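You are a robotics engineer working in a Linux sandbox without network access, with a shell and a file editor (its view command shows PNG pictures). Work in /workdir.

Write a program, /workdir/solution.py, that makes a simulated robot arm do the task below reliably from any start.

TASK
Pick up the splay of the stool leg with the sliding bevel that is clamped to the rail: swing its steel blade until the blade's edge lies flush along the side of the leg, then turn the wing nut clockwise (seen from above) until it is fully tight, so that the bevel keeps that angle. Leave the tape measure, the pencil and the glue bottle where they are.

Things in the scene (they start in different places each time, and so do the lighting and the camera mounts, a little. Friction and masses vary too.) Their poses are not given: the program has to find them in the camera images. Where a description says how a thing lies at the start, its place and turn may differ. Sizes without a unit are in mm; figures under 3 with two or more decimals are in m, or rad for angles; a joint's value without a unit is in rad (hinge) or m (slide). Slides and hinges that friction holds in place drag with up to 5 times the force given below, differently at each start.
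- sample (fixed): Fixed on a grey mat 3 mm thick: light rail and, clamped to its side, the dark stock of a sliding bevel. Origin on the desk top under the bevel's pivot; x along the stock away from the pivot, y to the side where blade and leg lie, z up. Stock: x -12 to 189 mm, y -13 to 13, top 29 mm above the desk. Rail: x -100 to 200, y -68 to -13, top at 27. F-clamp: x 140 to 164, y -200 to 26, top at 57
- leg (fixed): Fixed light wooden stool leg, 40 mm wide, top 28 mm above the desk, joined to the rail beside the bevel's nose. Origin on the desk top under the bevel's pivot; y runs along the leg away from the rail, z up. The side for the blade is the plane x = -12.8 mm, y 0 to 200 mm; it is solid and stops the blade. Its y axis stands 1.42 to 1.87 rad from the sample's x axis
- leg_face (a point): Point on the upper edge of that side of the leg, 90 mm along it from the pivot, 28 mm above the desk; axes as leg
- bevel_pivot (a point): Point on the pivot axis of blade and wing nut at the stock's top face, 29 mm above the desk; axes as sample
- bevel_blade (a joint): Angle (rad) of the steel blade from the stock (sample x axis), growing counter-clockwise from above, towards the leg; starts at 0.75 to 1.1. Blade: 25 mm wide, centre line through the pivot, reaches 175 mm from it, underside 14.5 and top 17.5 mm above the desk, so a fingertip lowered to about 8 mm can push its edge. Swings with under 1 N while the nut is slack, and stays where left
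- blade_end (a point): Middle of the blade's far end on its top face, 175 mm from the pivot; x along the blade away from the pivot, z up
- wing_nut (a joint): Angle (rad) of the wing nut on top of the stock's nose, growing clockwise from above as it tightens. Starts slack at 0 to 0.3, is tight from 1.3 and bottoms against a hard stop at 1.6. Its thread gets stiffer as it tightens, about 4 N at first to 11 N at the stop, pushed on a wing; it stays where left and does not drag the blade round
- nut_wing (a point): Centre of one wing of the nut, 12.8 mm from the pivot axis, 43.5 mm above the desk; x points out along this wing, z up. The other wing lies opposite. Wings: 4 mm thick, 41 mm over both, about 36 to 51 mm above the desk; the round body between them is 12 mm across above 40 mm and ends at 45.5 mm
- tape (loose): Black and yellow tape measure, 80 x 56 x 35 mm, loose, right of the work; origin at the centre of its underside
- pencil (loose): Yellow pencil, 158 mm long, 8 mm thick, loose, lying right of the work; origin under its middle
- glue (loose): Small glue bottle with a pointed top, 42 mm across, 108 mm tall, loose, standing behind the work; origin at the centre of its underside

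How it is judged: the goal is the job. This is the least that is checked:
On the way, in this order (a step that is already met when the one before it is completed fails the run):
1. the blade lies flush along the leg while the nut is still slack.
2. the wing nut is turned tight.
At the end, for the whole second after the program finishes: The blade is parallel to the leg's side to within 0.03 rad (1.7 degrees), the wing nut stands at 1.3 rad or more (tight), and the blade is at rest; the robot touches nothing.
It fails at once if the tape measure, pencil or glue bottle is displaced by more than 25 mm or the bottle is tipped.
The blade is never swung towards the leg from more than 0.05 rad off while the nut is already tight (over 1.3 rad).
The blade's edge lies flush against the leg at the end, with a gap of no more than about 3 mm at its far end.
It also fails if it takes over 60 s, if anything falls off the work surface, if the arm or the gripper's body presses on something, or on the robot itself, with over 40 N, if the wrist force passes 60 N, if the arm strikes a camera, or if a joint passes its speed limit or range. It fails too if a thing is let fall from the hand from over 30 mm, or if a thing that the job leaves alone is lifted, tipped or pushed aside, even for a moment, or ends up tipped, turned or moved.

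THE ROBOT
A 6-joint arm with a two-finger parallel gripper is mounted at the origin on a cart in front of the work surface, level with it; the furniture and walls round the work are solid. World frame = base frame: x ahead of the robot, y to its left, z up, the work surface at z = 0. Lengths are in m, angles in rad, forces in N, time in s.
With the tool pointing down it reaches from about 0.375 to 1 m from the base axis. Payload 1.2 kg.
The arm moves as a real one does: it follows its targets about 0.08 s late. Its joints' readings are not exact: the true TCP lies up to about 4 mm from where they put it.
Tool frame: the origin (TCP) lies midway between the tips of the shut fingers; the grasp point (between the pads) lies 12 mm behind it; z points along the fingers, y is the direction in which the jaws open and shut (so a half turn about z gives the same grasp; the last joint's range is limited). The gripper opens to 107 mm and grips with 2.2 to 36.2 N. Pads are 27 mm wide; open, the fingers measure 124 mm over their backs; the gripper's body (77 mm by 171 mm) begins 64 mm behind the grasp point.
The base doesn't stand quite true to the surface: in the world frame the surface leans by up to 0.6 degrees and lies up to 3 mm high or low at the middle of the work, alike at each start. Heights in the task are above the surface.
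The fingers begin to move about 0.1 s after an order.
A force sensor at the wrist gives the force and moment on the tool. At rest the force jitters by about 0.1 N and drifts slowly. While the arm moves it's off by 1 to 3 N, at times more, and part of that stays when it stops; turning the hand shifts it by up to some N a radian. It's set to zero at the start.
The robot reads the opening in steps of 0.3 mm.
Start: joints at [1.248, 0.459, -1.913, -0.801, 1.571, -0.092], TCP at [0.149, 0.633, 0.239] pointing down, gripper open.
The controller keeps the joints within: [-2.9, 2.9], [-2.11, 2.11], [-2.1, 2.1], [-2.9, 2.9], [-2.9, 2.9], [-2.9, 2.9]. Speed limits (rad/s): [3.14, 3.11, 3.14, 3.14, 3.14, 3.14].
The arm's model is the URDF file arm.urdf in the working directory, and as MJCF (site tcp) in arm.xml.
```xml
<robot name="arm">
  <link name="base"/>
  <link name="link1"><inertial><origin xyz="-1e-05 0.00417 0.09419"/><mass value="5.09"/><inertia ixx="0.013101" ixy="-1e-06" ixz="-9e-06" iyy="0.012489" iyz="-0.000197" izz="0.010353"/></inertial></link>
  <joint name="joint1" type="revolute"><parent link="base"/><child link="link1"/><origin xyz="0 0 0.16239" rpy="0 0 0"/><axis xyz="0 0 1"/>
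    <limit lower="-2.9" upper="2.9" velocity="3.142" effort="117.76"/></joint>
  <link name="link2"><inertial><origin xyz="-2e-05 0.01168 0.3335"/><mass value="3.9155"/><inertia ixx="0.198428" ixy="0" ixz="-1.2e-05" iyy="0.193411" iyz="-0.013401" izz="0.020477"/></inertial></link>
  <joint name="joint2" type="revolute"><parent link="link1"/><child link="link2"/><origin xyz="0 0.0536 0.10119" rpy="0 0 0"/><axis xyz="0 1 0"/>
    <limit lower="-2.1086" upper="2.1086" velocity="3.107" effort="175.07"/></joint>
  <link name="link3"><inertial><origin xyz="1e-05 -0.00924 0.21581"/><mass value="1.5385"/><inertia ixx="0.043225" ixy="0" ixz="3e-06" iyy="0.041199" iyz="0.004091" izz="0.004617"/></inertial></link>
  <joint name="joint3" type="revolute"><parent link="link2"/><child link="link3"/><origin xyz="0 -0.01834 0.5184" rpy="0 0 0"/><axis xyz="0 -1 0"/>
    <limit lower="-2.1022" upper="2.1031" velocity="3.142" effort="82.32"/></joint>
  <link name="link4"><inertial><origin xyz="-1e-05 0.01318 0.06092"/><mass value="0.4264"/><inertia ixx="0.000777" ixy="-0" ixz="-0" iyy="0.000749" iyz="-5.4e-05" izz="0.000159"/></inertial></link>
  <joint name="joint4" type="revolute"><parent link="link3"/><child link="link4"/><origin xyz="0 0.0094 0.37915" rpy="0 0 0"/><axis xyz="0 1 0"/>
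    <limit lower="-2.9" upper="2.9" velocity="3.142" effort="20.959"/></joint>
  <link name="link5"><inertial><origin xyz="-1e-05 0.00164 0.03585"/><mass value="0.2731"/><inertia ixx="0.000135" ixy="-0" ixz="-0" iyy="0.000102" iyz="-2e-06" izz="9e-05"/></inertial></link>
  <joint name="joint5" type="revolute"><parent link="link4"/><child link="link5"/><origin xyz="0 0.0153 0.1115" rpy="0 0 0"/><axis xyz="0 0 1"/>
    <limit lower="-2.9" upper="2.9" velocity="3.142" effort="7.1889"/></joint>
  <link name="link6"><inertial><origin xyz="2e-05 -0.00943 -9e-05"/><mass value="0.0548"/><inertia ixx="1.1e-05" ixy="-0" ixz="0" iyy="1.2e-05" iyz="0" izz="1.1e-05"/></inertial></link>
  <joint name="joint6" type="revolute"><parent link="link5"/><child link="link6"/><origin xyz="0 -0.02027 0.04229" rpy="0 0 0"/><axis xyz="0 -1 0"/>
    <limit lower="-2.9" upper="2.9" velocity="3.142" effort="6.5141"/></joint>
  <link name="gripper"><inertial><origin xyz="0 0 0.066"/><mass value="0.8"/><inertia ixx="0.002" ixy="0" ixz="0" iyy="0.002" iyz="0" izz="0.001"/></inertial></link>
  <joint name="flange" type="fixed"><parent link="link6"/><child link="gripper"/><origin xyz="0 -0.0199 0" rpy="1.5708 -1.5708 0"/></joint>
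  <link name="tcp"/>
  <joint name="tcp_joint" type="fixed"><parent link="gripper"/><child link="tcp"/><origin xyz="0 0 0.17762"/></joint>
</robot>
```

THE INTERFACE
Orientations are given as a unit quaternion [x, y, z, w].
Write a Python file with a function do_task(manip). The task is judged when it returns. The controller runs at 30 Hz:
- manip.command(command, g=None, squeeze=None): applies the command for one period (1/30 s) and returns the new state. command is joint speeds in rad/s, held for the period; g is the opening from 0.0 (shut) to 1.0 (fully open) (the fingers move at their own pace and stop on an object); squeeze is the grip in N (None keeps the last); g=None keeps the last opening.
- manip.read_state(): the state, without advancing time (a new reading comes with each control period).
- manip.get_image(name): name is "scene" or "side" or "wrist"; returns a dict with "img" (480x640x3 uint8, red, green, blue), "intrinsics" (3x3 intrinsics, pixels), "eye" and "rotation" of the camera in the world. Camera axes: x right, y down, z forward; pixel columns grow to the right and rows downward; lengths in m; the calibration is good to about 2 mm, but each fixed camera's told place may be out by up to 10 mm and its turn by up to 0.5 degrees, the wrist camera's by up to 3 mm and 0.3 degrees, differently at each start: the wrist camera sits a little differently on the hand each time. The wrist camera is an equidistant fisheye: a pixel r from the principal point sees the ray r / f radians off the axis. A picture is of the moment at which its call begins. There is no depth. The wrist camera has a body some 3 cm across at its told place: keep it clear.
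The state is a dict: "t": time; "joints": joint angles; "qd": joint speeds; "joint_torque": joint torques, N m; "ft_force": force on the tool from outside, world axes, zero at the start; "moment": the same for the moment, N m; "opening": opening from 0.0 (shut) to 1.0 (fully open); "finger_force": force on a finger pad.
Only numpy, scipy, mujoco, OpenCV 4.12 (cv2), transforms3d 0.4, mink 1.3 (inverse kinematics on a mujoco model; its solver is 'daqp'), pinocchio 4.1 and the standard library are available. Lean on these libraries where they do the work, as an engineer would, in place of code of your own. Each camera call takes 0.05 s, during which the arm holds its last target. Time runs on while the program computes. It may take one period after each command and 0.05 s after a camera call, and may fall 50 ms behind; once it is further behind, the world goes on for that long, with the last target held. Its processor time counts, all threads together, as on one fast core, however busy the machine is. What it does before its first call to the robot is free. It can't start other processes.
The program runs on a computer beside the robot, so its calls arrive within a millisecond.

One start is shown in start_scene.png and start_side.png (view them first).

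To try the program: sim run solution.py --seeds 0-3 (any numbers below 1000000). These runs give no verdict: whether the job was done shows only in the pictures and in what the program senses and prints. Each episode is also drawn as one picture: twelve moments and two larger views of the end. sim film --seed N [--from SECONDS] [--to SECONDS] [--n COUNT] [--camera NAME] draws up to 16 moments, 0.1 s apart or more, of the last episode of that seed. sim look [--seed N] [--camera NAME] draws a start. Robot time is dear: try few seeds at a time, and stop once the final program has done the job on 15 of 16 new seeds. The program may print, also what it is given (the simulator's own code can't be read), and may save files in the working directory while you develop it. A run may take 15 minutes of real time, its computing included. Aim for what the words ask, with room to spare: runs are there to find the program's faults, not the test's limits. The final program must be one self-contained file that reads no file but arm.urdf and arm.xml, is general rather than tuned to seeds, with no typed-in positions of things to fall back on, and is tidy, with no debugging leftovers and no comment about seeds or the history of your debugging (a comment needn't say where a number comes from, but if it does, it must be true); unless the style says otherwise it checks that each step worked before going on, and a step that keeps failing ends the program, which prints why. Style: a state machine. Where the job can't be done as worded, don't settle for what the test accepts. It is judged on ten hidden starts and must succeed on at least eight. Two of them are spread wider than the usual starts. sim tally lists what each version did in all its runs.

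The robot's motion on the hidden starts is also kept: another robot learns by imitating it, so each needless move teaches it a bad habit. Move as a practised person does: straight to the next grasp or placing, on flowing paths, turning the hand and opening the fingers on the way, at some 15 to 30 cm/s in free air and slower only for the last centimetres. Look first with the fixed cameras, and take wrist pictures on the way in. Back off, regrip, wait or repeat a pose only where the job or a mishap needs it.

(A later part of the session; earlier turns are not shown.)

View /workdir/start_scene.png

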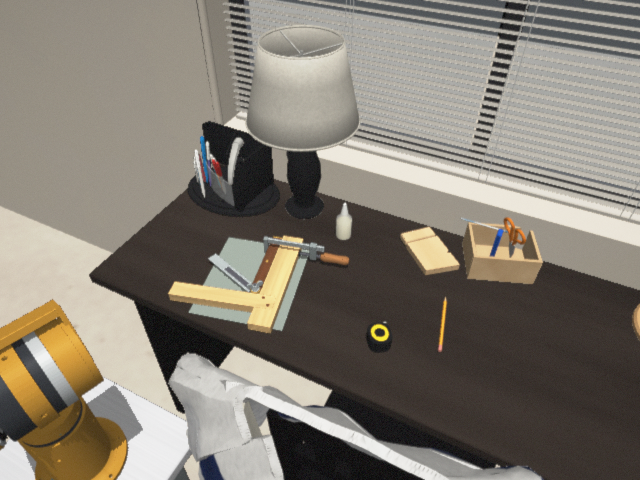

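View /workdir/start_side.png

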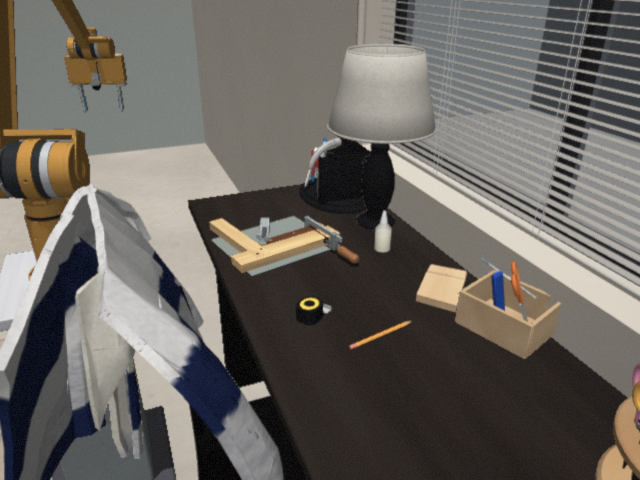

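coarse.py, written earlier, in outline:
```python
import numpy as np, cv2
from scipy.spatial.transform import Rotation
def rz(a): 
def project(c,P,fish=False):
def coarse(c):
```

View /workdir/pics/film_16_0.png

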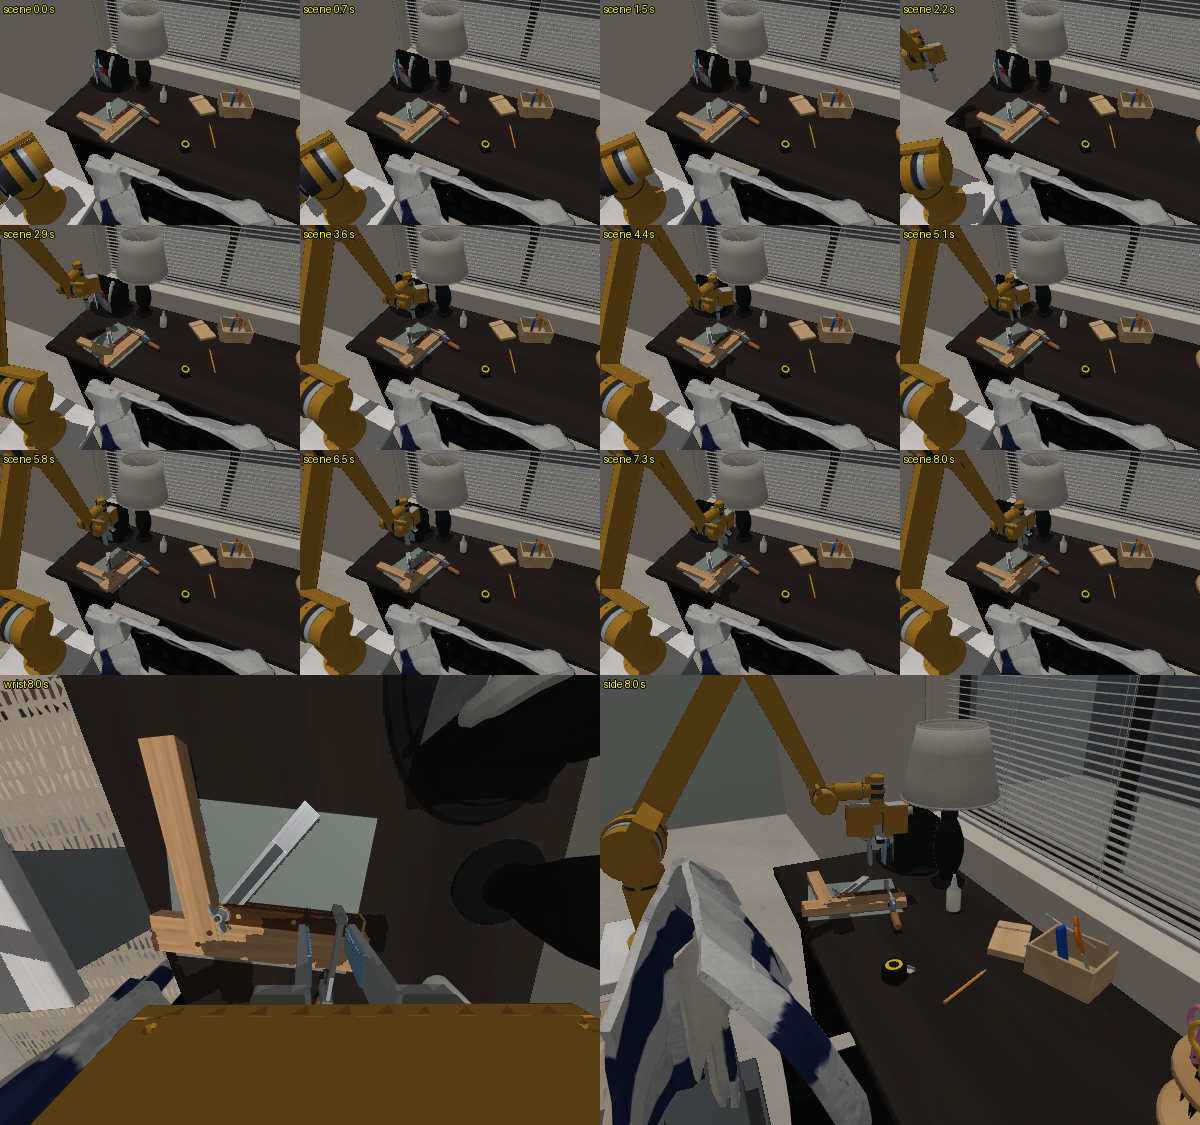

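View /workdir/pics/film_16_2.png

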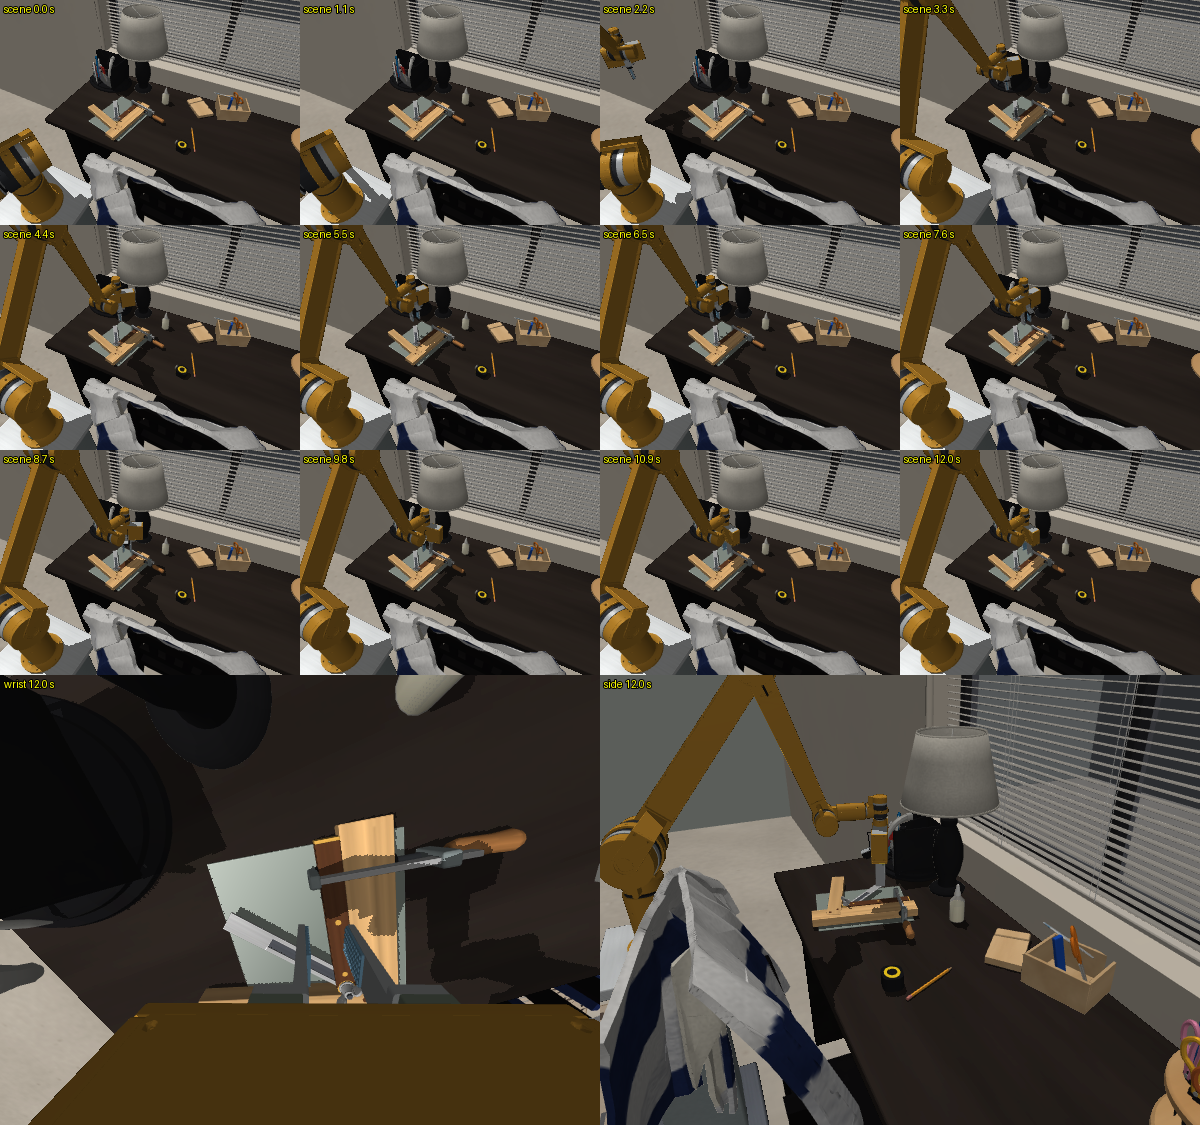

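```bash
cd /workdir; cat > geo2.py <<'E'
import pickle,cv2,numpy as np,mujoco
np.set_printoptions(precision=4,suppress=True,linewidth=200)
d=pickle.load(open('data/e_-0.54488.pkl','rb'))
m=mujoco.MjModel.from_xml_path('arm.xml');D=mujoco.MjData(m)
def fk(q):
    D.qpos[:]=q;mujoco.mj_kinematics(m,D);return D.site_xpos[0].copy()
for q,s in d['log'][::8]: print(round(s['t'],2),fk(q),fk(s['joints']),s['joints']-q,s['ft_force'].round(1),s['moment'].round(2),round(s['opening'],3))
cv2.imwrite('pics/a.png',np.vstack([np.hstack([w['img'] for w,_ in d['w'][i:i+3]]) for i in (1,4)])[...,::-1])
E
python geo2.py
```

View /workdir/pics/a.png

```text
0.23 [0.1486 0.6324 0.2379] [0.1486 0.6324 0.2379] [-0.      0.0001  0.0012  0.0026 -0.     -0.    ] [-0.1  0.  -0.1] [-0.    0.01  0.  ] 1.001
0.5 [0.1503 0.6301 0.2373] [0.1492 0.6316 0.2376] [0.0024 0.0014 0.0033 0.0016 0.     0.0009] [-0.2  0.1 -0.1] [0. 0. 0.] 0.692
0.77 [0.1587 0.6182 0.2347] [0.1558 0.6226 0.2361] [0.0066 0.0029 0.0098 0.0056 0.     0.0025] [-0.1 -0.4 -0.3] [ 0.01  0.01 -0.  ] 0.166
1.03 [0.1773 0.5921 0.229 ] [0.1719 0.6001 0.2313] [0.0129 0.0048 0.0173 0.0109 0.     0.0054] [0.  0.3 0.4] [ 0.02  0.01 -0.  ] 0.005
1.3 [0.2071 0.5501 0.2197] [0.1991 0.5619 0.223 ] [ 0.021   0.0055  0.0233  0.016  -0.      0.0099] [ 0.  -1.2 -0.4] [0.01 0.01 0.  ] 0.005
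1.57 [0.2609 0.5207 0.2196] [0.2465 0.5295 0.2212] [ 0.0288 -0.0008  0.0009 -0.0055  0.0005  0.0142] [-1.   0.8 -0.1] [0.02 0.02 0.  ] 0.005
1.83 [0.3313 0.4768 0.2176] [0.3135 0.4902 0.2204] [ 0.0384 -0.0034  0.0009 -0.003   0.0006  0.0212] [ 0.8  0.1 -0.6] [ 0.03  0.01 -0.  ] 0.005
2.1 [0.4109 0.412  0.2096] [0.3918 0.4305 0.2149] [ 0.0456 -0.0095  0.0009  0.0032  0.0005  0.0273] [ 0.5  0.2 -0.6] [ 0.03 -0.02 -0.02] 0.005
2.37 [0.487  0.3279 0.1932] [0.4704 0.3503 0.2007] [ 0.0473 -0.0147  0.0009  0.0095  0.0003  0.0294] [-1.   0.7  0.5] [ 0.02 -0.04 -0.  ] 0.005
2.63 [0.5461 0.2359 0.1701] [0.5347 0.2584 0.1787] [ 0.0422 -0.0174  0.0009  0.0137  0.0001  0.0263] [-0.4 -1.4  0.4] [ 0.01 -0.04 -0.01] 0.005
2.95 [0.5829 0.1516 0.1462] [0.5768 0.1718 0.155 ] [ 0.035  -0.0176  0.0009  0.0135  0.0001  0.0196] [-0.4 -1.   0.6] [-0.01 -0.03 -0.  ] 0.005
3.22 [0.6018 0.0859 0.1265] [0.5995 0.0996 0.1328] [ 0.0229 -0.0126  0.0009  0.0108 -0.0004  0.0128] [-0.3 -1.9 -0.4] [-0.01 -0.03 -0.01] 0.005
3.53 [0.6099 0.042  0.1132] [0.6095 0.0512 0.1177] [ 0.0153 -0.0088  0.0009  0.0068 -0.0002  0.0071] [ 1.1 -0.2  0.3] [-0.02 -0.01 -0.01] 0.005
3.8 [0.6129 0.0175 0.1057] [0.6131 0.0217 0.1077] [ 0.0069 -0.0036  0.0009  0.0032 -0.0002  0.0033] [-0.3 -0.2  0.7] [-0.03 -0.01 -0.01] 0.005
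4.07 [0.6138 0.0081 0.1029] [0.6144 0.0094 0.1041] [ 0.0022 -0.0017  0.0009  0.0005 -0.      0.0009] [ 0.2 -0.9 -0.4] [-0.02 -0.02 -0.01] 0.005
4.33 [0.6139 0.0069 0.1025] [0.6146 0.007  0.1034] [ 0.0003 -0.0008  0.0009 -0.0006  0.     -0.    ] [-0.3 -0.5  0.2] [ 0.01 -0.02 -0.01] 0.005
4.65 [0.6139 0.0069 0.1025] [0.6147 0.007  0.1033] [ 0.0002 -0.0007  0.0009 -0.0006  0.      0.0001] [-0.2 -0.6  0.1] [-0.01 -0.02 -0.01] 0.005
4.92 [0.6135 0.0105 0.1022] [0.6146 0.0081 0.1032] [-0.0039 -0.0007  0.0009 -0.0019  0.0002  0.0191] [-0.4 -1.  -0.2] [-0.03 -0.02 -0.01] 0.272
5.18 [0.6122 0.0229 0.1012] [0.6135 0.0188 0.1024] [-0.0069 -0.0008  0.0009 -0.0027  0.0007  0.0412] [-0.2 -1.1 -0.8] [-0.01 -0.01 -0.01] 0.301
5.45 [0.6103 0.0374 0.1001] [0.6117 0.034  0.1012] [-0.0058 -0.0008  0.0009 -0.0024  0.0007  0.0346] [-0.3 -0.7 -0.1] [ 0.   -0.01 -0.01] 0.301
5.72 [0.6095 0.0436 0.0996] [0.6104 0.043  0.1004] [-0.0012 -0.0006  0.0009 -0.0014  0.0004  0.0081] [ 0.2 -0.4  0.3] [ 0.   -0.01 -0.  ] 0.301
5.98 [0.6094 0.0437 0.0996] [0.6102 0.0436 0.1003] [-0.0002 -0.0006  0.0009 -0.0008  0.0001 -0.0001] [-0.1 -0.3  0.2] [-0.01 -0.01 -0.01] 0.301
6.3 [0.6095 0.0422 0.0997] [0.6101 0.0435 0.1002] [ 0.0022 -0.0003  0.0009 -0.001   0.0001  0.0016] [ 0.2 -0.2 -0.1] [ 0.02 -0.01 -0.  ] 0.301
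6.57 [0.6097 0.025  0.1012] [0.6101 0.0316 0.1004] [ 0.0107  0.0023  0.0009 -0.0027  0.0002  0.0095] [ 0.6  0.2 -0.4] [ 0.02 -0.02 -0.  ] 0.301
6.83 [ 0.6088 -0.0068  0.1039] [0.6099 0.0009 0.1039] [ 0.0128  0.0013  0.0009 -0.0033  0.      0.0132] [ 0.7 -0.1  0.3] [-0.   -0.02 -0.01] 0.301
7.1 [ 0.6071 -0.032   0.1061] [ 0.6081 -0.0283  0.1065] [ 0.0063  0.0002  0.0009 -0.0018 -0.0001  0.0074] [-0.  -0.1  0.1] [-0.02 -0.01  0.  ] 0.301
7.37 [ 0.6066 -0.0371  0.1065] [ 0.6073 -0.0373  0.1072] [-0.     -0.0006  0.0009 -0.0006 -0.0001  0.0002] [-0.3 -0.1  0.1] [-0.02 -0.03 -0.01] 0.301
7.68 [ 0.6066 -0.0371  0.1065] [ 0.6073 -0.0373  0.1072] [-0.     -0.0006  0.0009 -0.0005 -0.0001 -0.0002] [-0.1 -0.3 -0. ] [ 0.   -0.02  0.01] 0.301
7.95 [ 0.6069 -0.0387  0.1038] [ 0.6076 -0.0379  0.1068] [ 0.0015 -0.0053  0.0009  0.003  -0.0003 -0.0358] [-0.6 -0.3  0.1] [ 0.   -0.03 -0.01] 0.301
8.22 [ 0.608  -0.0402  0.094 ] [ 0.6085 -0.0399  0.0987] [ 0.0009 -0.0089  0.0009  0.0066 -0.0004 -0.0786] [-0.7 -0.8  0.1] [ 0.   -0.02 -0.02] 0.301
8.48 [ 0.6092 -0.0397  0.0827] [ 0.6097 -0.0403  0.0866] [-0.0007 -0.0074  0.0008  0.0059 -0.0002 -0.0677] [ 0.3 -1.2 -0.1] [-0.   -0.02 -0.  ] 0.301
8.75 [ 0.6098 -0.0378  0.0775] [ 0.6103 -0.0388  0.0791] [-0.0015 -0.0028  0.0008  0.0019  0.0001 -0.0169] [-0.4 -0.7 -0.5] [-0.   -0.03 -0.01] 0.301
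9.02 [ 0.6099 -0.0374  0.0773] [ 0.6107 -0.0376  0.0784] [-0.0002 -0.0014  0.0009 -0.0002  0.0001 -0.0001] [-0.7 -0.8  0.1] [-0.01 -0.02 -0.01] 0.301
9.33 [ 0.6098 -0.0379  0.0773] [ 0.6106 -0.0376  0.078 ] [ 0.0008 -0.0007  0.0009 -0.0005 -0.0001 -0.0108] [-0.6 -0.8 -0. ] [-0.02 -0.03 -0.01] 0.301
9.6 [ 0.6097 -0.0399  0.0773] [ 0.6105 -0.039   0.078 ] [ 0.0018 -0.0007  0.0009 -0.0006 -0.0004 -0.0614] [-0.5 -1.7 -0.4] [-0.01 -0.03 -0.01] 0.301
9.87 [ 0.6097 -0.0404  0.0773] [ 0.6104 -0.0401  0.078 ] [ 0.0008 -0.0007  0.0009 -0.0006 -0.0005 -0.0804] [-1.5 -0.4 -0.3] [-0.01 -0.03 -0.02] 0.301
10.13 [ 0.6098 -0.0388  0.0773] [ 0.6105 -0.0396  0.078 ] [-0.0011 -0.0007  0.0008 -0.0005 -0.0002 -0.043 ] [-1.5 -1.1  0.1] [-0.01 -0.04 -0.02] 0.301
10.4 [ 0.6099 -0.0374  0.0773] [ 0.6106 -0.0377  0.078 ] [-0.0003 -0.0007  0.0008 -0.0005  0.     -0.0014] [-1.8 -0.4 -0.1] [-0.01 -0.05 -0.02] 0.301
```

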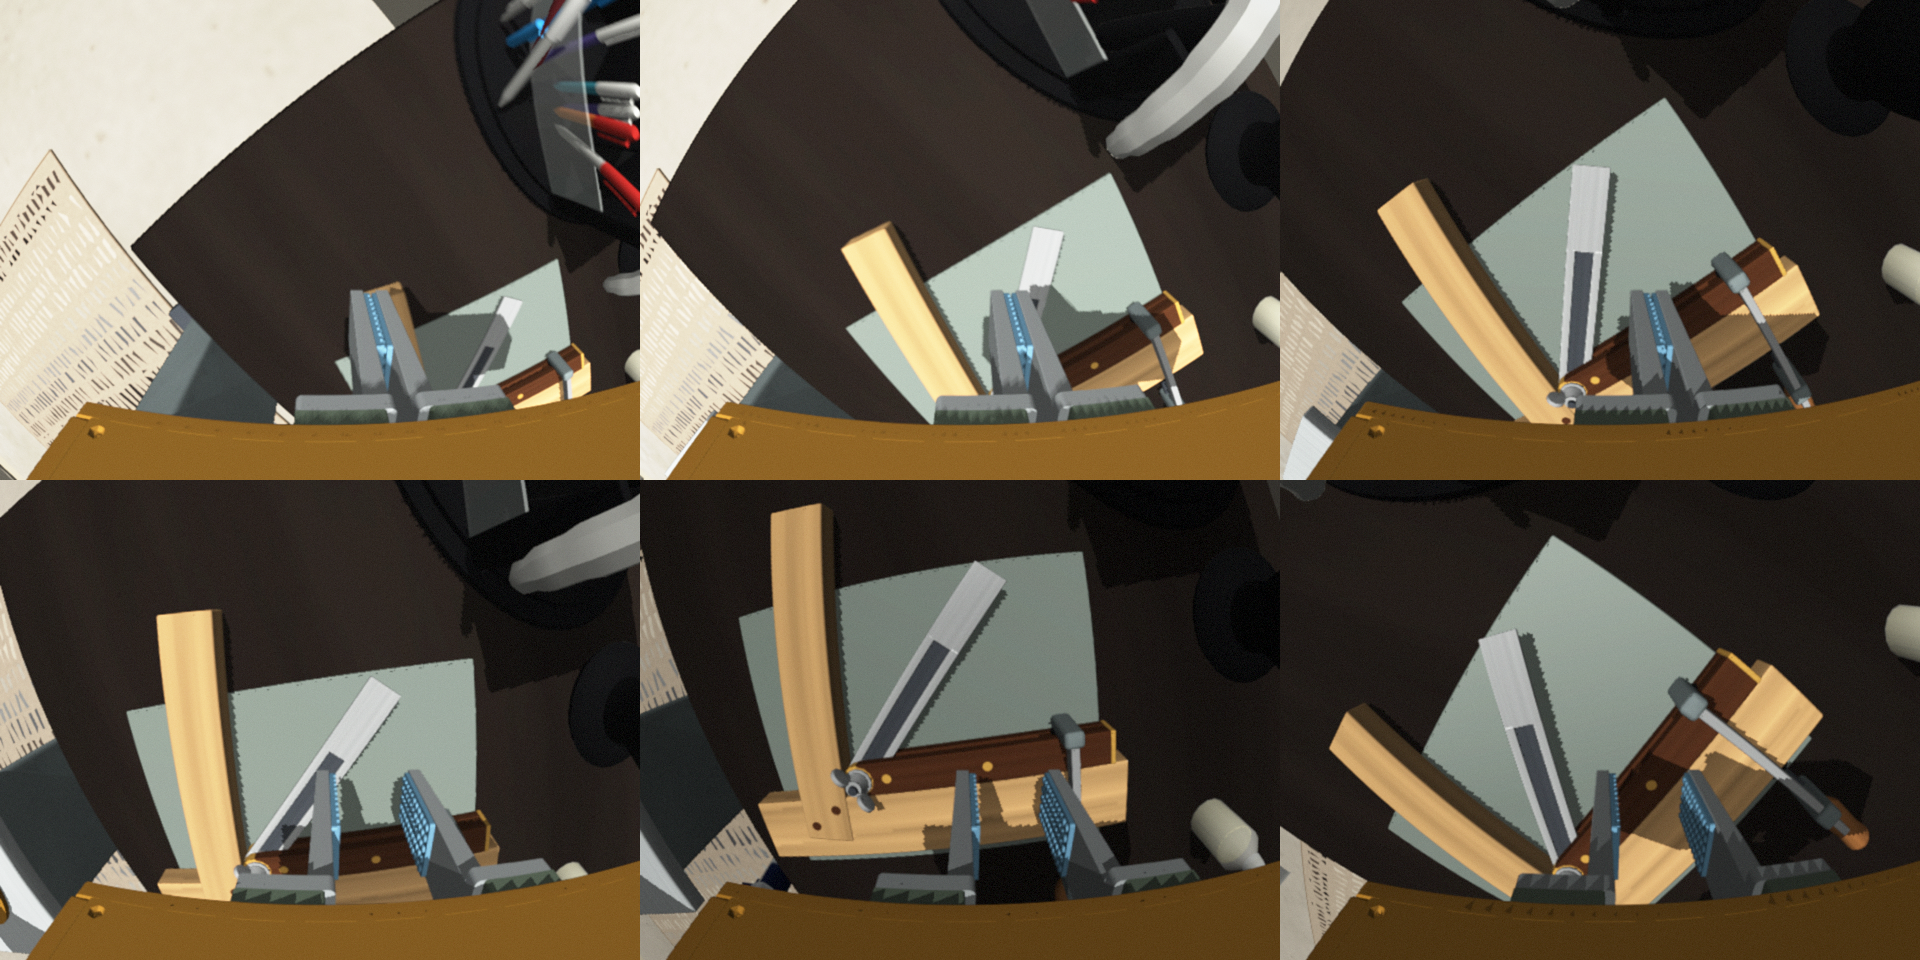

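```bash
cd /workdir; cat > lamp.py <<'E'
import pickle,cv2,numpy as np
from coarse import *
from scipy.optimize import least_squares
from scipy.spatial import ConvexHull
ims=[]
for s in (0,4):
  d=pickle.load(open('data/s%d.pkl'%s,'rb'))
  for n,x0 in(('scene',220),('side',280)):
    im=cv2.resize(d[n]['img'][0:240,x0:x0+200],None,fx=4,fy=4,interpolation=cv2.INTER_CUBIC)
    ims.append(im)
cv2.imwrite('pics/a.png',np.hstack(ims[:2])[...,::-1])
E
python lamp.py; sim film --seed 0 --from 7.9 --to 8 --n 1 --camera side
```

View /workdir/pics/a.png

```text
picture: /workdir/pics/part_0_0.png
```

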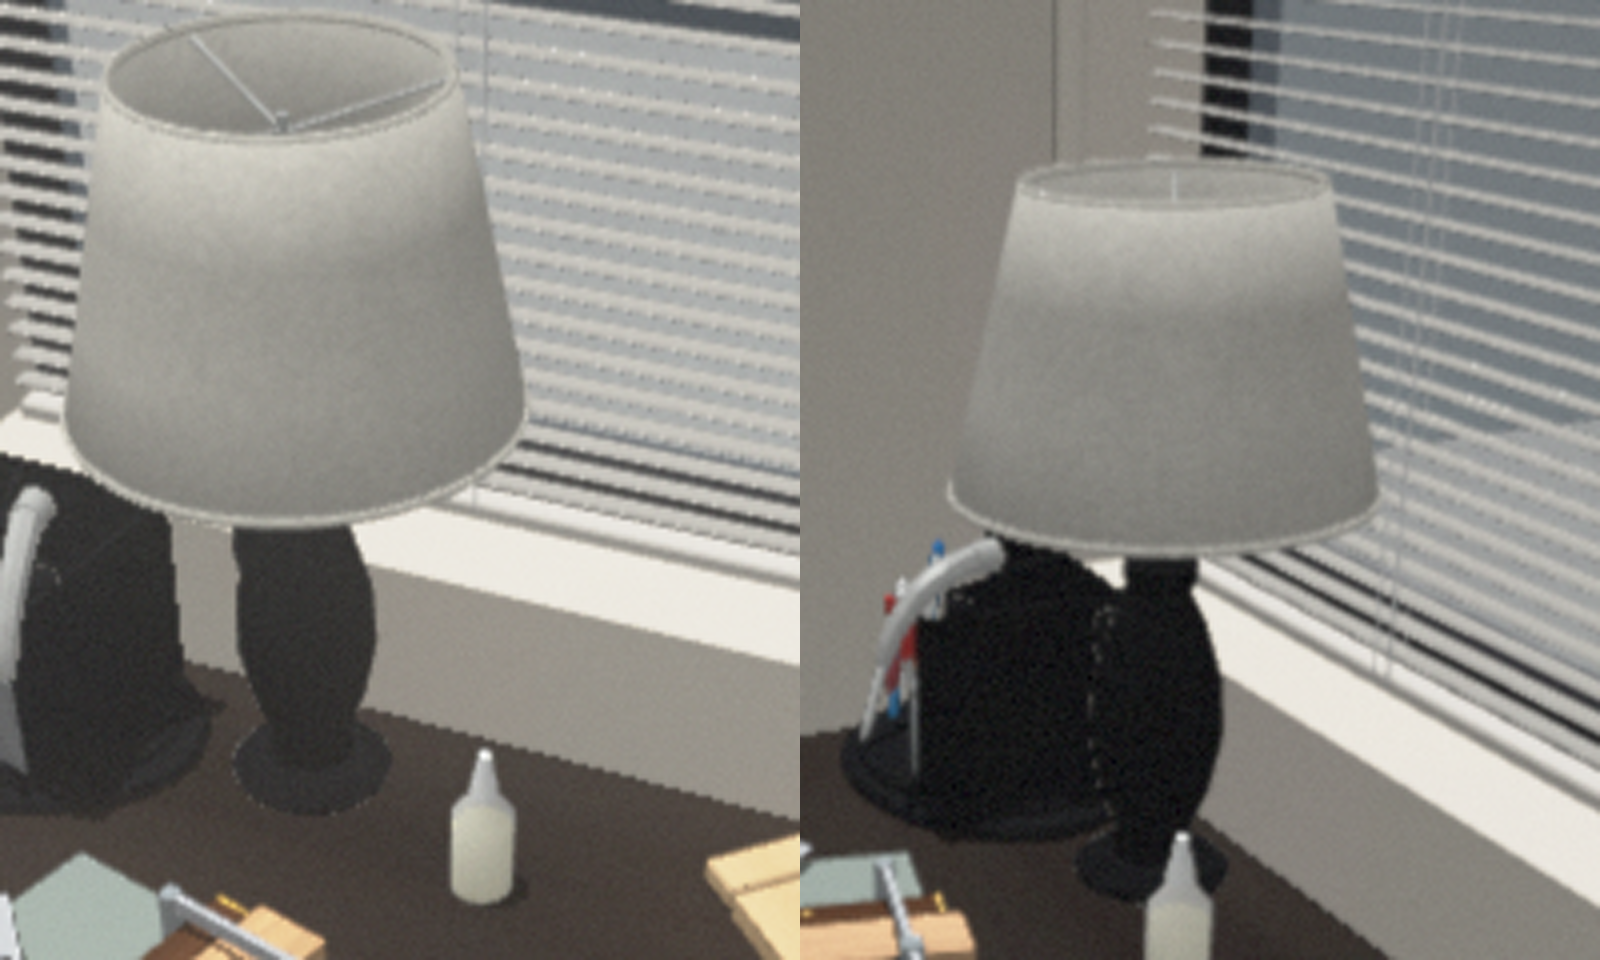

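```bash
cd /workdir; cat > lamp.py <<'E'
import pickle,cv2,numpy as np
from coarse import *
from scipy.optimize import least_squares
d=pickle.load(open('data/s0.pkl','rb'))
def px(n,p):
    p=np.array(p,float)
    return (p+.5)/4-.5+([220,0] if n=='scene' else [280-200,0])
a=np.linspace(0,2*np.pi,4000)
def fit(A,B,x0):
    def f(x):
        C=np.c_[x[0]+x[3]*np.cos(a),x[1]+x[3]*np.sin(a),x[2]+0*a];r=[]
        for n,P in(('scene',A),('side',B)):
            uv=project(d[n],C);r+=[np.linalg.norm(uv-p,axis=1).min() for p in px(n,P)]
        return r
    r=least_squares(f,x0,diff_step=1e-3);print(r.x.round(4),np.round(r.fun,1))
fit([(63,420),(100,475),(180,515),(280,529),(400,510),(490,470),(528,410)],[(947,490),(1000,533),(1150,558),(1300,543),(1381,495)],[.82,-.05,.26,.12])
fit([(101,85),(160,130),(280,143),(400,120),(458,72),(290,12),(170,30)],[(1016,184),(1170,208),(1332,183),(1170,158)],[.82,-.05,.45,.1])
fit([(232,770),(310,814),(392,762)],[(1076,868),(1228,866),(1130,899)],[.82,-.05,.0,.05])
E
python lamp.py
```

View /workdir/pics/part_0_0.png

```text
[ 0.839  -0.0247  0.2807  0.1428] [0.6 2.1 1.4 0.8 1.4 0.4 0.8 1.9 1.7 2.4 1.4 1. ]
[ 0.3732 -0.2269  0.4679  0.5362] [ 1.3 11.1 15.5  9.6  3.  17.2 13.7  3.2  6.5  4.4  5.9]
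[ 0.8332 -0.0259  0.0036  0.0567] [0.3 1.1 0.5 0.1 0.6 1.1]
```

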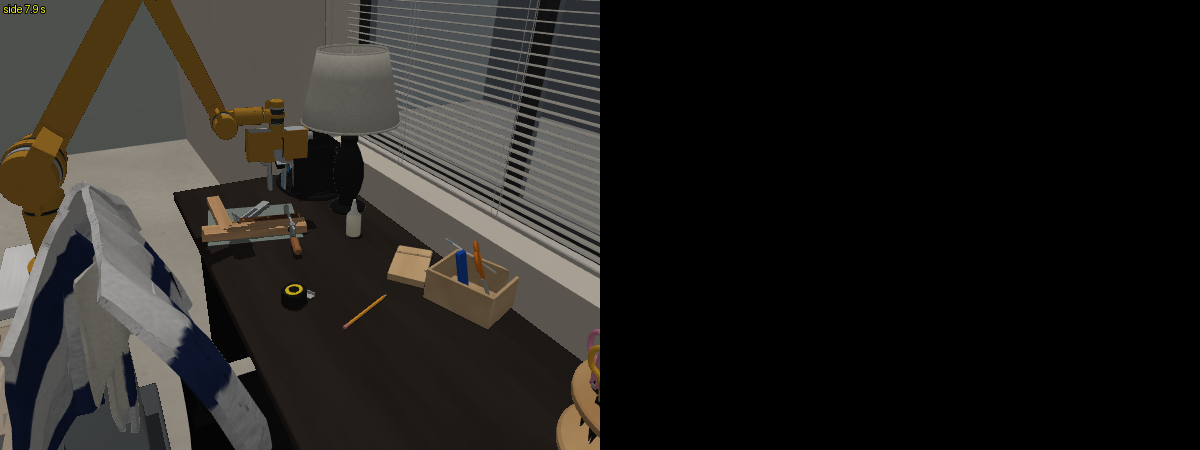

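```bash
cd /workdir; cat > kin.py <<'E'
import numpy as np, mujoco
from scipy.interpolate import BSpline
from scipy.optimize import brentq
m=mujoco.MjModel.from_xml_path('arm.xml');D=mujoco.MjData(m)
def fk(q):
    D.qpos[:]=q;mujoco.mj_kinematics(m,D);mujoco.mj_comPos(m,D);return D.site_xpos[0].copy(),D.site_xmat[0].reshape(3,3).copy()
def pose_of(q): return np.r_[fk(q)[0],q[1]-q[2]+q[3],q[4],q[0]-q[5]]
C=np.array([[1,0,0],[0,1,0],[0,0,1],[0,-1,1],[0,0,0],[1,0,0.]])
def ik(pose,q):
    a=q[:3].copy();J=np.zeros((3,6))
    for _ in range(20):
        q=C@a+np.r_[0,0,0,pose[3],pose[4],-pose[5]]
        e=pose[:3]-fk(q)[0]
        if np.linalg.norm(e)<1e-5:break
        mujoco.mj_jacSite(m,D,J,None,0);a+=np.linalg.solve(J@C,e)
    return q
def lean(p,lim=0.64):
    r=np.hypot(*p[:2]);room=lim*r/p[0]-r
    L=np.hypot(.154,.1975);return max(0,np.arccos(np.clip(room/L,-1,1))-np.arctan2(.1975,.154))
def sm(u): u=np.clip(u,0,1);return u*u*(3-2*u)
def spline(P):
    k=min(3,len(P)-1);return BSpline(np.r_[[0]*k,np.linspace(0,1,len(P)-k+1),[1]*k],np.array(P),k)
if __name__=='__main__':
  np.set_printoptions(precision=3,suppress=True,linewidth=200)
  q0=np.array([1.248, 0.459, -1.913, -0.801, 1.571, -0.092]);P0=pose_of(q0)
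  for e in ([.63,0.02,.03],[.53,-.15,.03]):
    e=np.array(e);th=lean(e);q=q0
    sp=spline([P0[:3],[.42,.5,.24],e+[-.06,.2,.1],e+[-.02,.05,.03],e])
    U=np.linspace(0,1,200);S=np.r_[0,np.cumsum(np.linalg.norm(np.diff(sp(U),axis=0),axis=1))];print('len',S[-1],'lean',th)
    for i,s in enumerate(np.linspace(0,S[-1],101)):
        p=sp(np.interp(s,S,U));f=sm(s/(S[-1]-.17))
        E=np.r_[1.5*np.pi-th,-np.pi/2,np.arctan2(e[1],e[0])]
        q=ik(np.r_[p,P0[3:]+(E-P0[3:])*f],q);pp,R=fk(q)
        if i%8==0 or i==100:print(i,p,q,'w',D.xpos[4],'cam',pp+R@[.0814,-.0224,-.159],'z',R[:,2])
E
python kin.py
```

```text
len 0.8454653486830174 lean 0.622309054794579
0 [0.148 0.633 0.238] [ 1.248  0.459 -1.913 -0.801  1.571 -0.092] w [0.114 0.482 0.456] cam [0.145 0.717 0.397] z [-0. -0. -1.]
8 [0.208 0.602 0.238] [ 1.173  0.452 -1.893 -0.703  1.483 -0.13 ] w [0.151 0.476 0.465] cam [0.2   0.701 0.387] z [ 0.054 -0.099 -0.994]
16 [0.267 0.567 0.235] [ 1.148  0.49  -1.79  -0.447  1.243 -0.056] w [0.178 0.503 0.474] cam [0.244 0.703 0.351] z [ 0.192 -0.356 -0.914]
24 [0.322 0.529 0.229] [ 1.148  0.575 -1.698 -0.156  0.891  0.092] w [0.193 0.539 0.454] cam [0.274 0.694 0.284] z [ 0.408 -0.626 -0.665]
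32 [0.375 0.487 0.221] [ 1.137  0.654 -1.722  0.083  0.463  0.258] w [0.203 0.543 0.402] cam [0.29  0.645 0.2  ] z [ 0.666 -0.691 -0.281]
40 [0.422 0.441 0.209] [ 1.068  0.68  -1.854  0.299 -0.003  0.384] w [0.222 0.497 0.355] cam [0.299 0.548 0.132] z [ 0.878 -0.479  0.001]
48 [0.464 0.391 0.193] [ 0.922  0.641 -1.965  0.6   -0.469  0.432] w [0.269 0.428 0.353] cam [0.307 0.428 0.114] z [ 0.983 -0.18  -0.029]
56 [0.5   0.337 0.174] [ 0.719  0.589 -1.95   1.01  -0.896  0.406] w [0.349 0.365 0.382] cam [0.323 0.326 0.143] z [ 0.951  0.002 -0.309]
64 [0.53  0.28  0.151] [ 0.502  0.601 -1.839  1.39  -1.247  0.335] w [0.45  0.298 0.401] cam [0.355 0.248 0.181] z [ 0.794  0.073 -0.603]
72 [0.555 0.222 0.127] [ 0.312  0.666 -1.731  1.624 -1.485  0.244] w [0.536 0.219 0.392] cam [0.394 0.182 0.196] z [ 0.631  0.113 -0.768]
80 [0.579 0.164 0.102] [ 0.176  0.726 -1.687  1.677 -1.571  0.145] w [0.579 0.149 0.369] cam [0.422 0.126 0.182] z [ 0.574  0.102 -0.813]
88 [0.6   0.106 0.075] [ 0.076  0.775 -1.677  1.639 -1.571  0.044] w [0.599 0.09  0.342] cam [0.442 0.075 0.156] z [ 0.581  0.044 -0.813]
96 [0.62  0.048 0.046] [-0.019  0.834 -1.647  1.609 -1.571 -0.051] w [0.617 0.033 0.313] cam [0.461 0.024 0.128] z [ 0.583 -0.011 -0.813]
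100 [0.63 0.02 0.03] [-0.064  0.869 -1.622  1.599 -1.571 -0.095] w [0.627 0.005 0.297] cam [ 0.472 -0.     0.113] z [ 0.582 -0.037 -0.813]
len 0.9448487490447561 lean 0.18824335764776812
0 [0.148 0.633 0.238] [ 1.248  0.459 -1.913 -0.801  1.571 -0.092] w [0.114 0.482 0.456] cam [0.145 0.717 0.397] z [-0. -0. -1.]
8 [0.214 0.596 0.237] [ 1.16   0.448 -1.897 -0.695  1.487 -0.137] w [0.157 0.472 0.466] cam [0.208 0.697 0.386] z [ 0.045 -0.106 -0.993]
16 [0.275 0.551 0.234] [ 1.119  0.482 -1.796 -0.413  1.259 -0.06 ] w [0.191 0.495 0.477] cam [0.259 0.69  0.348] z [ 0.156 -0.382 -0.911]
24 [0.328 0.498 0.227] [ 1.109  0.562 -1.711 -0.091  0.921  0.103] w [0.212 0.526 0.457] cam [0.293 0.668 0.276] z [ 0.338 -0.679 -0.652]
32 [0.373 0.438 0.217] [ 1.094  0.635 -1.756  0.178  0.509  0.3  ] w [0.22  0.523 0.404] cam [0.302 0.601 0.189] z [ 0.588 -0.765 -0.264]
40 [0.407 0.372 0.204] [ 1.03   0.649 -1.921  0.424  0.058  0.468] w [0.229 0.467 0.358] cam [0.292 0.486 0.126] z [ 0.826 -0.563 -0.009]
48 [0.433 0.303 0.188] [ 0.88   0.595 -2.053  0.774 -0.398  0.553] w [0.265 0.391 0.359] cam [0.274 0.355 0.121] z [ 0.948 -0.3   -0.107]
56 [0.45  0.231 0.17 ] [ 0.65   0.538 -2.032  1.252 -0.823  0.541] w [0.348 0.32  0.39 ] cam [0.271 0.252 0.17 ] z [ 0.865 -0.196 -0.461]
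64 [0.462 0.159 0.15 ] [ 0.378  0.569 -1.906  1.685 -1.183  0.454] w [0.461 0.231 0.402] cam [0.3   0.175 0.227] z [ 0.591 -0.172 -0.788]
72 [0.473 0.088 0.129] [ 0.117  0.662 -1.786  1.955 -1.442  0.327] w [0.552 0.11  0.381] cam [0.343 0.098 0.253] z [ 0.315 -0.092 -0.945]
80 [0.486 0.017 0.105] [-0.086  0.749 -1.713  2.057 -1.565  0.187] w [ 0.593 -0.006  0.348] cam [0.372 0.021 0.245] z [ 0.191 -0.022 -0.981]
88 [ 0.5   -0.052  0.078] [-0.223  0.812 -1.666  2.045 -1.571  0.052] w [ 0.604 -0.091  0.321] cam [ 0.388 -0.045  0.219] z [ 0.182 -0.041 -0.982]
96 [ 0.519 -0.119  0.048] [-0.338  0.894 -1.58   2.05  -1.571 -0.062] w [ 0.618 -0.17   0.29 ] cam [ 0.407 -0.109  0.189] z [ 0.177 -0.062 -0.982]
100 [ 0.53 -0.15  0.03] [-0.385  0.944 -1.519  2.062 -1.571 -0.109] w [ 0.627 -0.206  0.273] cam [ 0.419 -0.139  0.172] z [ 0.173 -0.07  -0.982]
```

```bash
cd /workdir; { sed '/^if __name__/,$d' coarse.py; sed '/^if __name__/,$d' kin.py; cat <<'E'
import pickle
def do_task(manip):
    s=manip.read_state();q=s['joints'].copy();s0=s
    sc=manip.get_image('scene');out=dict(scene=sc,w=[(manip.get_image('wrist'),manip.read_state())],log=[(q,s0)])
    (v,x,y,a,l),_=coarse(sc);P=np.array([x,y,0])
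    def step(pose,g):
        nonlocal q,s
        n=ik(pose,q);s=manip.command((n-q)*30,g=g);q=n;out['log'].append((q,s))
    def shot(): out['w'].append((manip.get_image('wrist'),s))
    def hand(p,h,lim=.64): return np.r_[p,1.5*np.pi-lean(p,lim),-np.pi/2,h-np.pi]
    def rest(pose,g):
        for i in range(6): step(pose,g)
        shot()
    P0=pose_of(q);e=P+rz(a+.55)@[.1,0,.045];h=np.pi+np.arctan2(e[1],e[0]);E=hand(e,h)
    sp=spline([P0[:3],[.42,.5,.24],e+[-.06,.2,.1],e+[-.02,.05,.03],e])
    U=np.linspace(0,1,200);S=np.r_[0,np.cumsum(np.linalg.norm(np.diff(sp(U),axis=0),axis=1))]
    sh=[.18,.09]
    for i in range(1,136):
        d=S[-1]*sm(i/135);f=sm(d/(S[-1]-.17))
        step(np.r_[sp(np.interp(d,S,U)),P0[3:]+(E-P0)[3:]*f],0.)
        if sh and S[-1]-d<sh[0]: sh.pop(0);shot()
    rest(E,0.)
    def go(p0,p1,h0,h1,g,N=30):
        for i in range(1,N+1):
            u=sm(i/N);X=hand(p0+(p1-p0)*u,h0+(h1-h0)*u);step(X,g)
        rest(X,g)
    p1=P+rz(l-.25)@[.1,0,.06];p2=P+[0,0,.075];p3=(p1+p2)/2;p3[2]=.07
    go(e,p1,h,h,0.);go(p1,p3,h,h-.4,.35,20);go(p3,p2,h-.4,np.pi+a-.85,.35,20)
    out['c']=(x,y,a,l)
    pickle.dump(out,open('data/f_%.5f.pkl'%sc['eye'][1],'wb'));print(sc['eye'][1],x,y,a,l)
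E
} > explore.py; sim run explore.py --seeds 0-1;  sim run explore.py --seeds 4; ls data
cat > v2.py <<'E'
import pickle,glob,cv2,numpy as np
rows=[]
for f in sorted(glob.glob('data/f_*')):
    d=pickle.load(open(f,'rb'));rows.append([w['img'] for w,_ in d['w'][1:]])
cv2.imwrite('pics/a.png',np.vstack([np.hstack(r[i:i+3]) for r in rows[::2] for i in (0,3)])[...,::-1])
E
python v2.py
```

View /workdir/pics/a.png

```text
seed 0: ran (9.33 s)
  peaks (forces smoothed over 0.04 s; joint_speed as a share of its limit): {'wrist_N': 1.85, 'joint_speed': 0.63}
  printed:
    -0.5478253067126531 0.4750000000000003 -0.009999999999999343 -0.2199999999999993 1.52
seed 1: ran (9.4 s, 0.07 s of it while the program computed)
  peaks (forces smoothed over 0.04 s; joint_speed as a share of its limit): {'wrist_N': 1.85, 'joint_speed': 0.66}
  printed:
    -0.5282771254234483 0.4750000000000003 -0.024999999999999356 0.2600000000000011 1.8199999999999998
seed 0 drawn, picture: /workdir/pics/film_18_0.png
seed 1 drawn, picture: /workdir/pics/film_18_1.png
2 run
seed 4: ran (9.33 s)
  peaks (forces smoothed over 0.04 s; joint_speed as a share of its limit): {'wrist_N': 1.86, 'joint_speed': 0.61}
  printed:
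    -0.5226256599013948 0.5150000000000003 -0.09499999999999942 -0.2199999999999993 1.2799999999999998
seed 4 drawn, picture: /workdir/pics/film_19_4.png
1 run
e_-0.54488.pkl
f_-0.52263.pkl
f_-0.52828.pkl
f_-0.54783.pkl
s0.pkl
s1.pkl
s10.pkl
s11.pkl
s3.pkl
s4.pkl
s5.pkl
s6.pkl
s7.pkl
s8.pkl
s9.pkl
```

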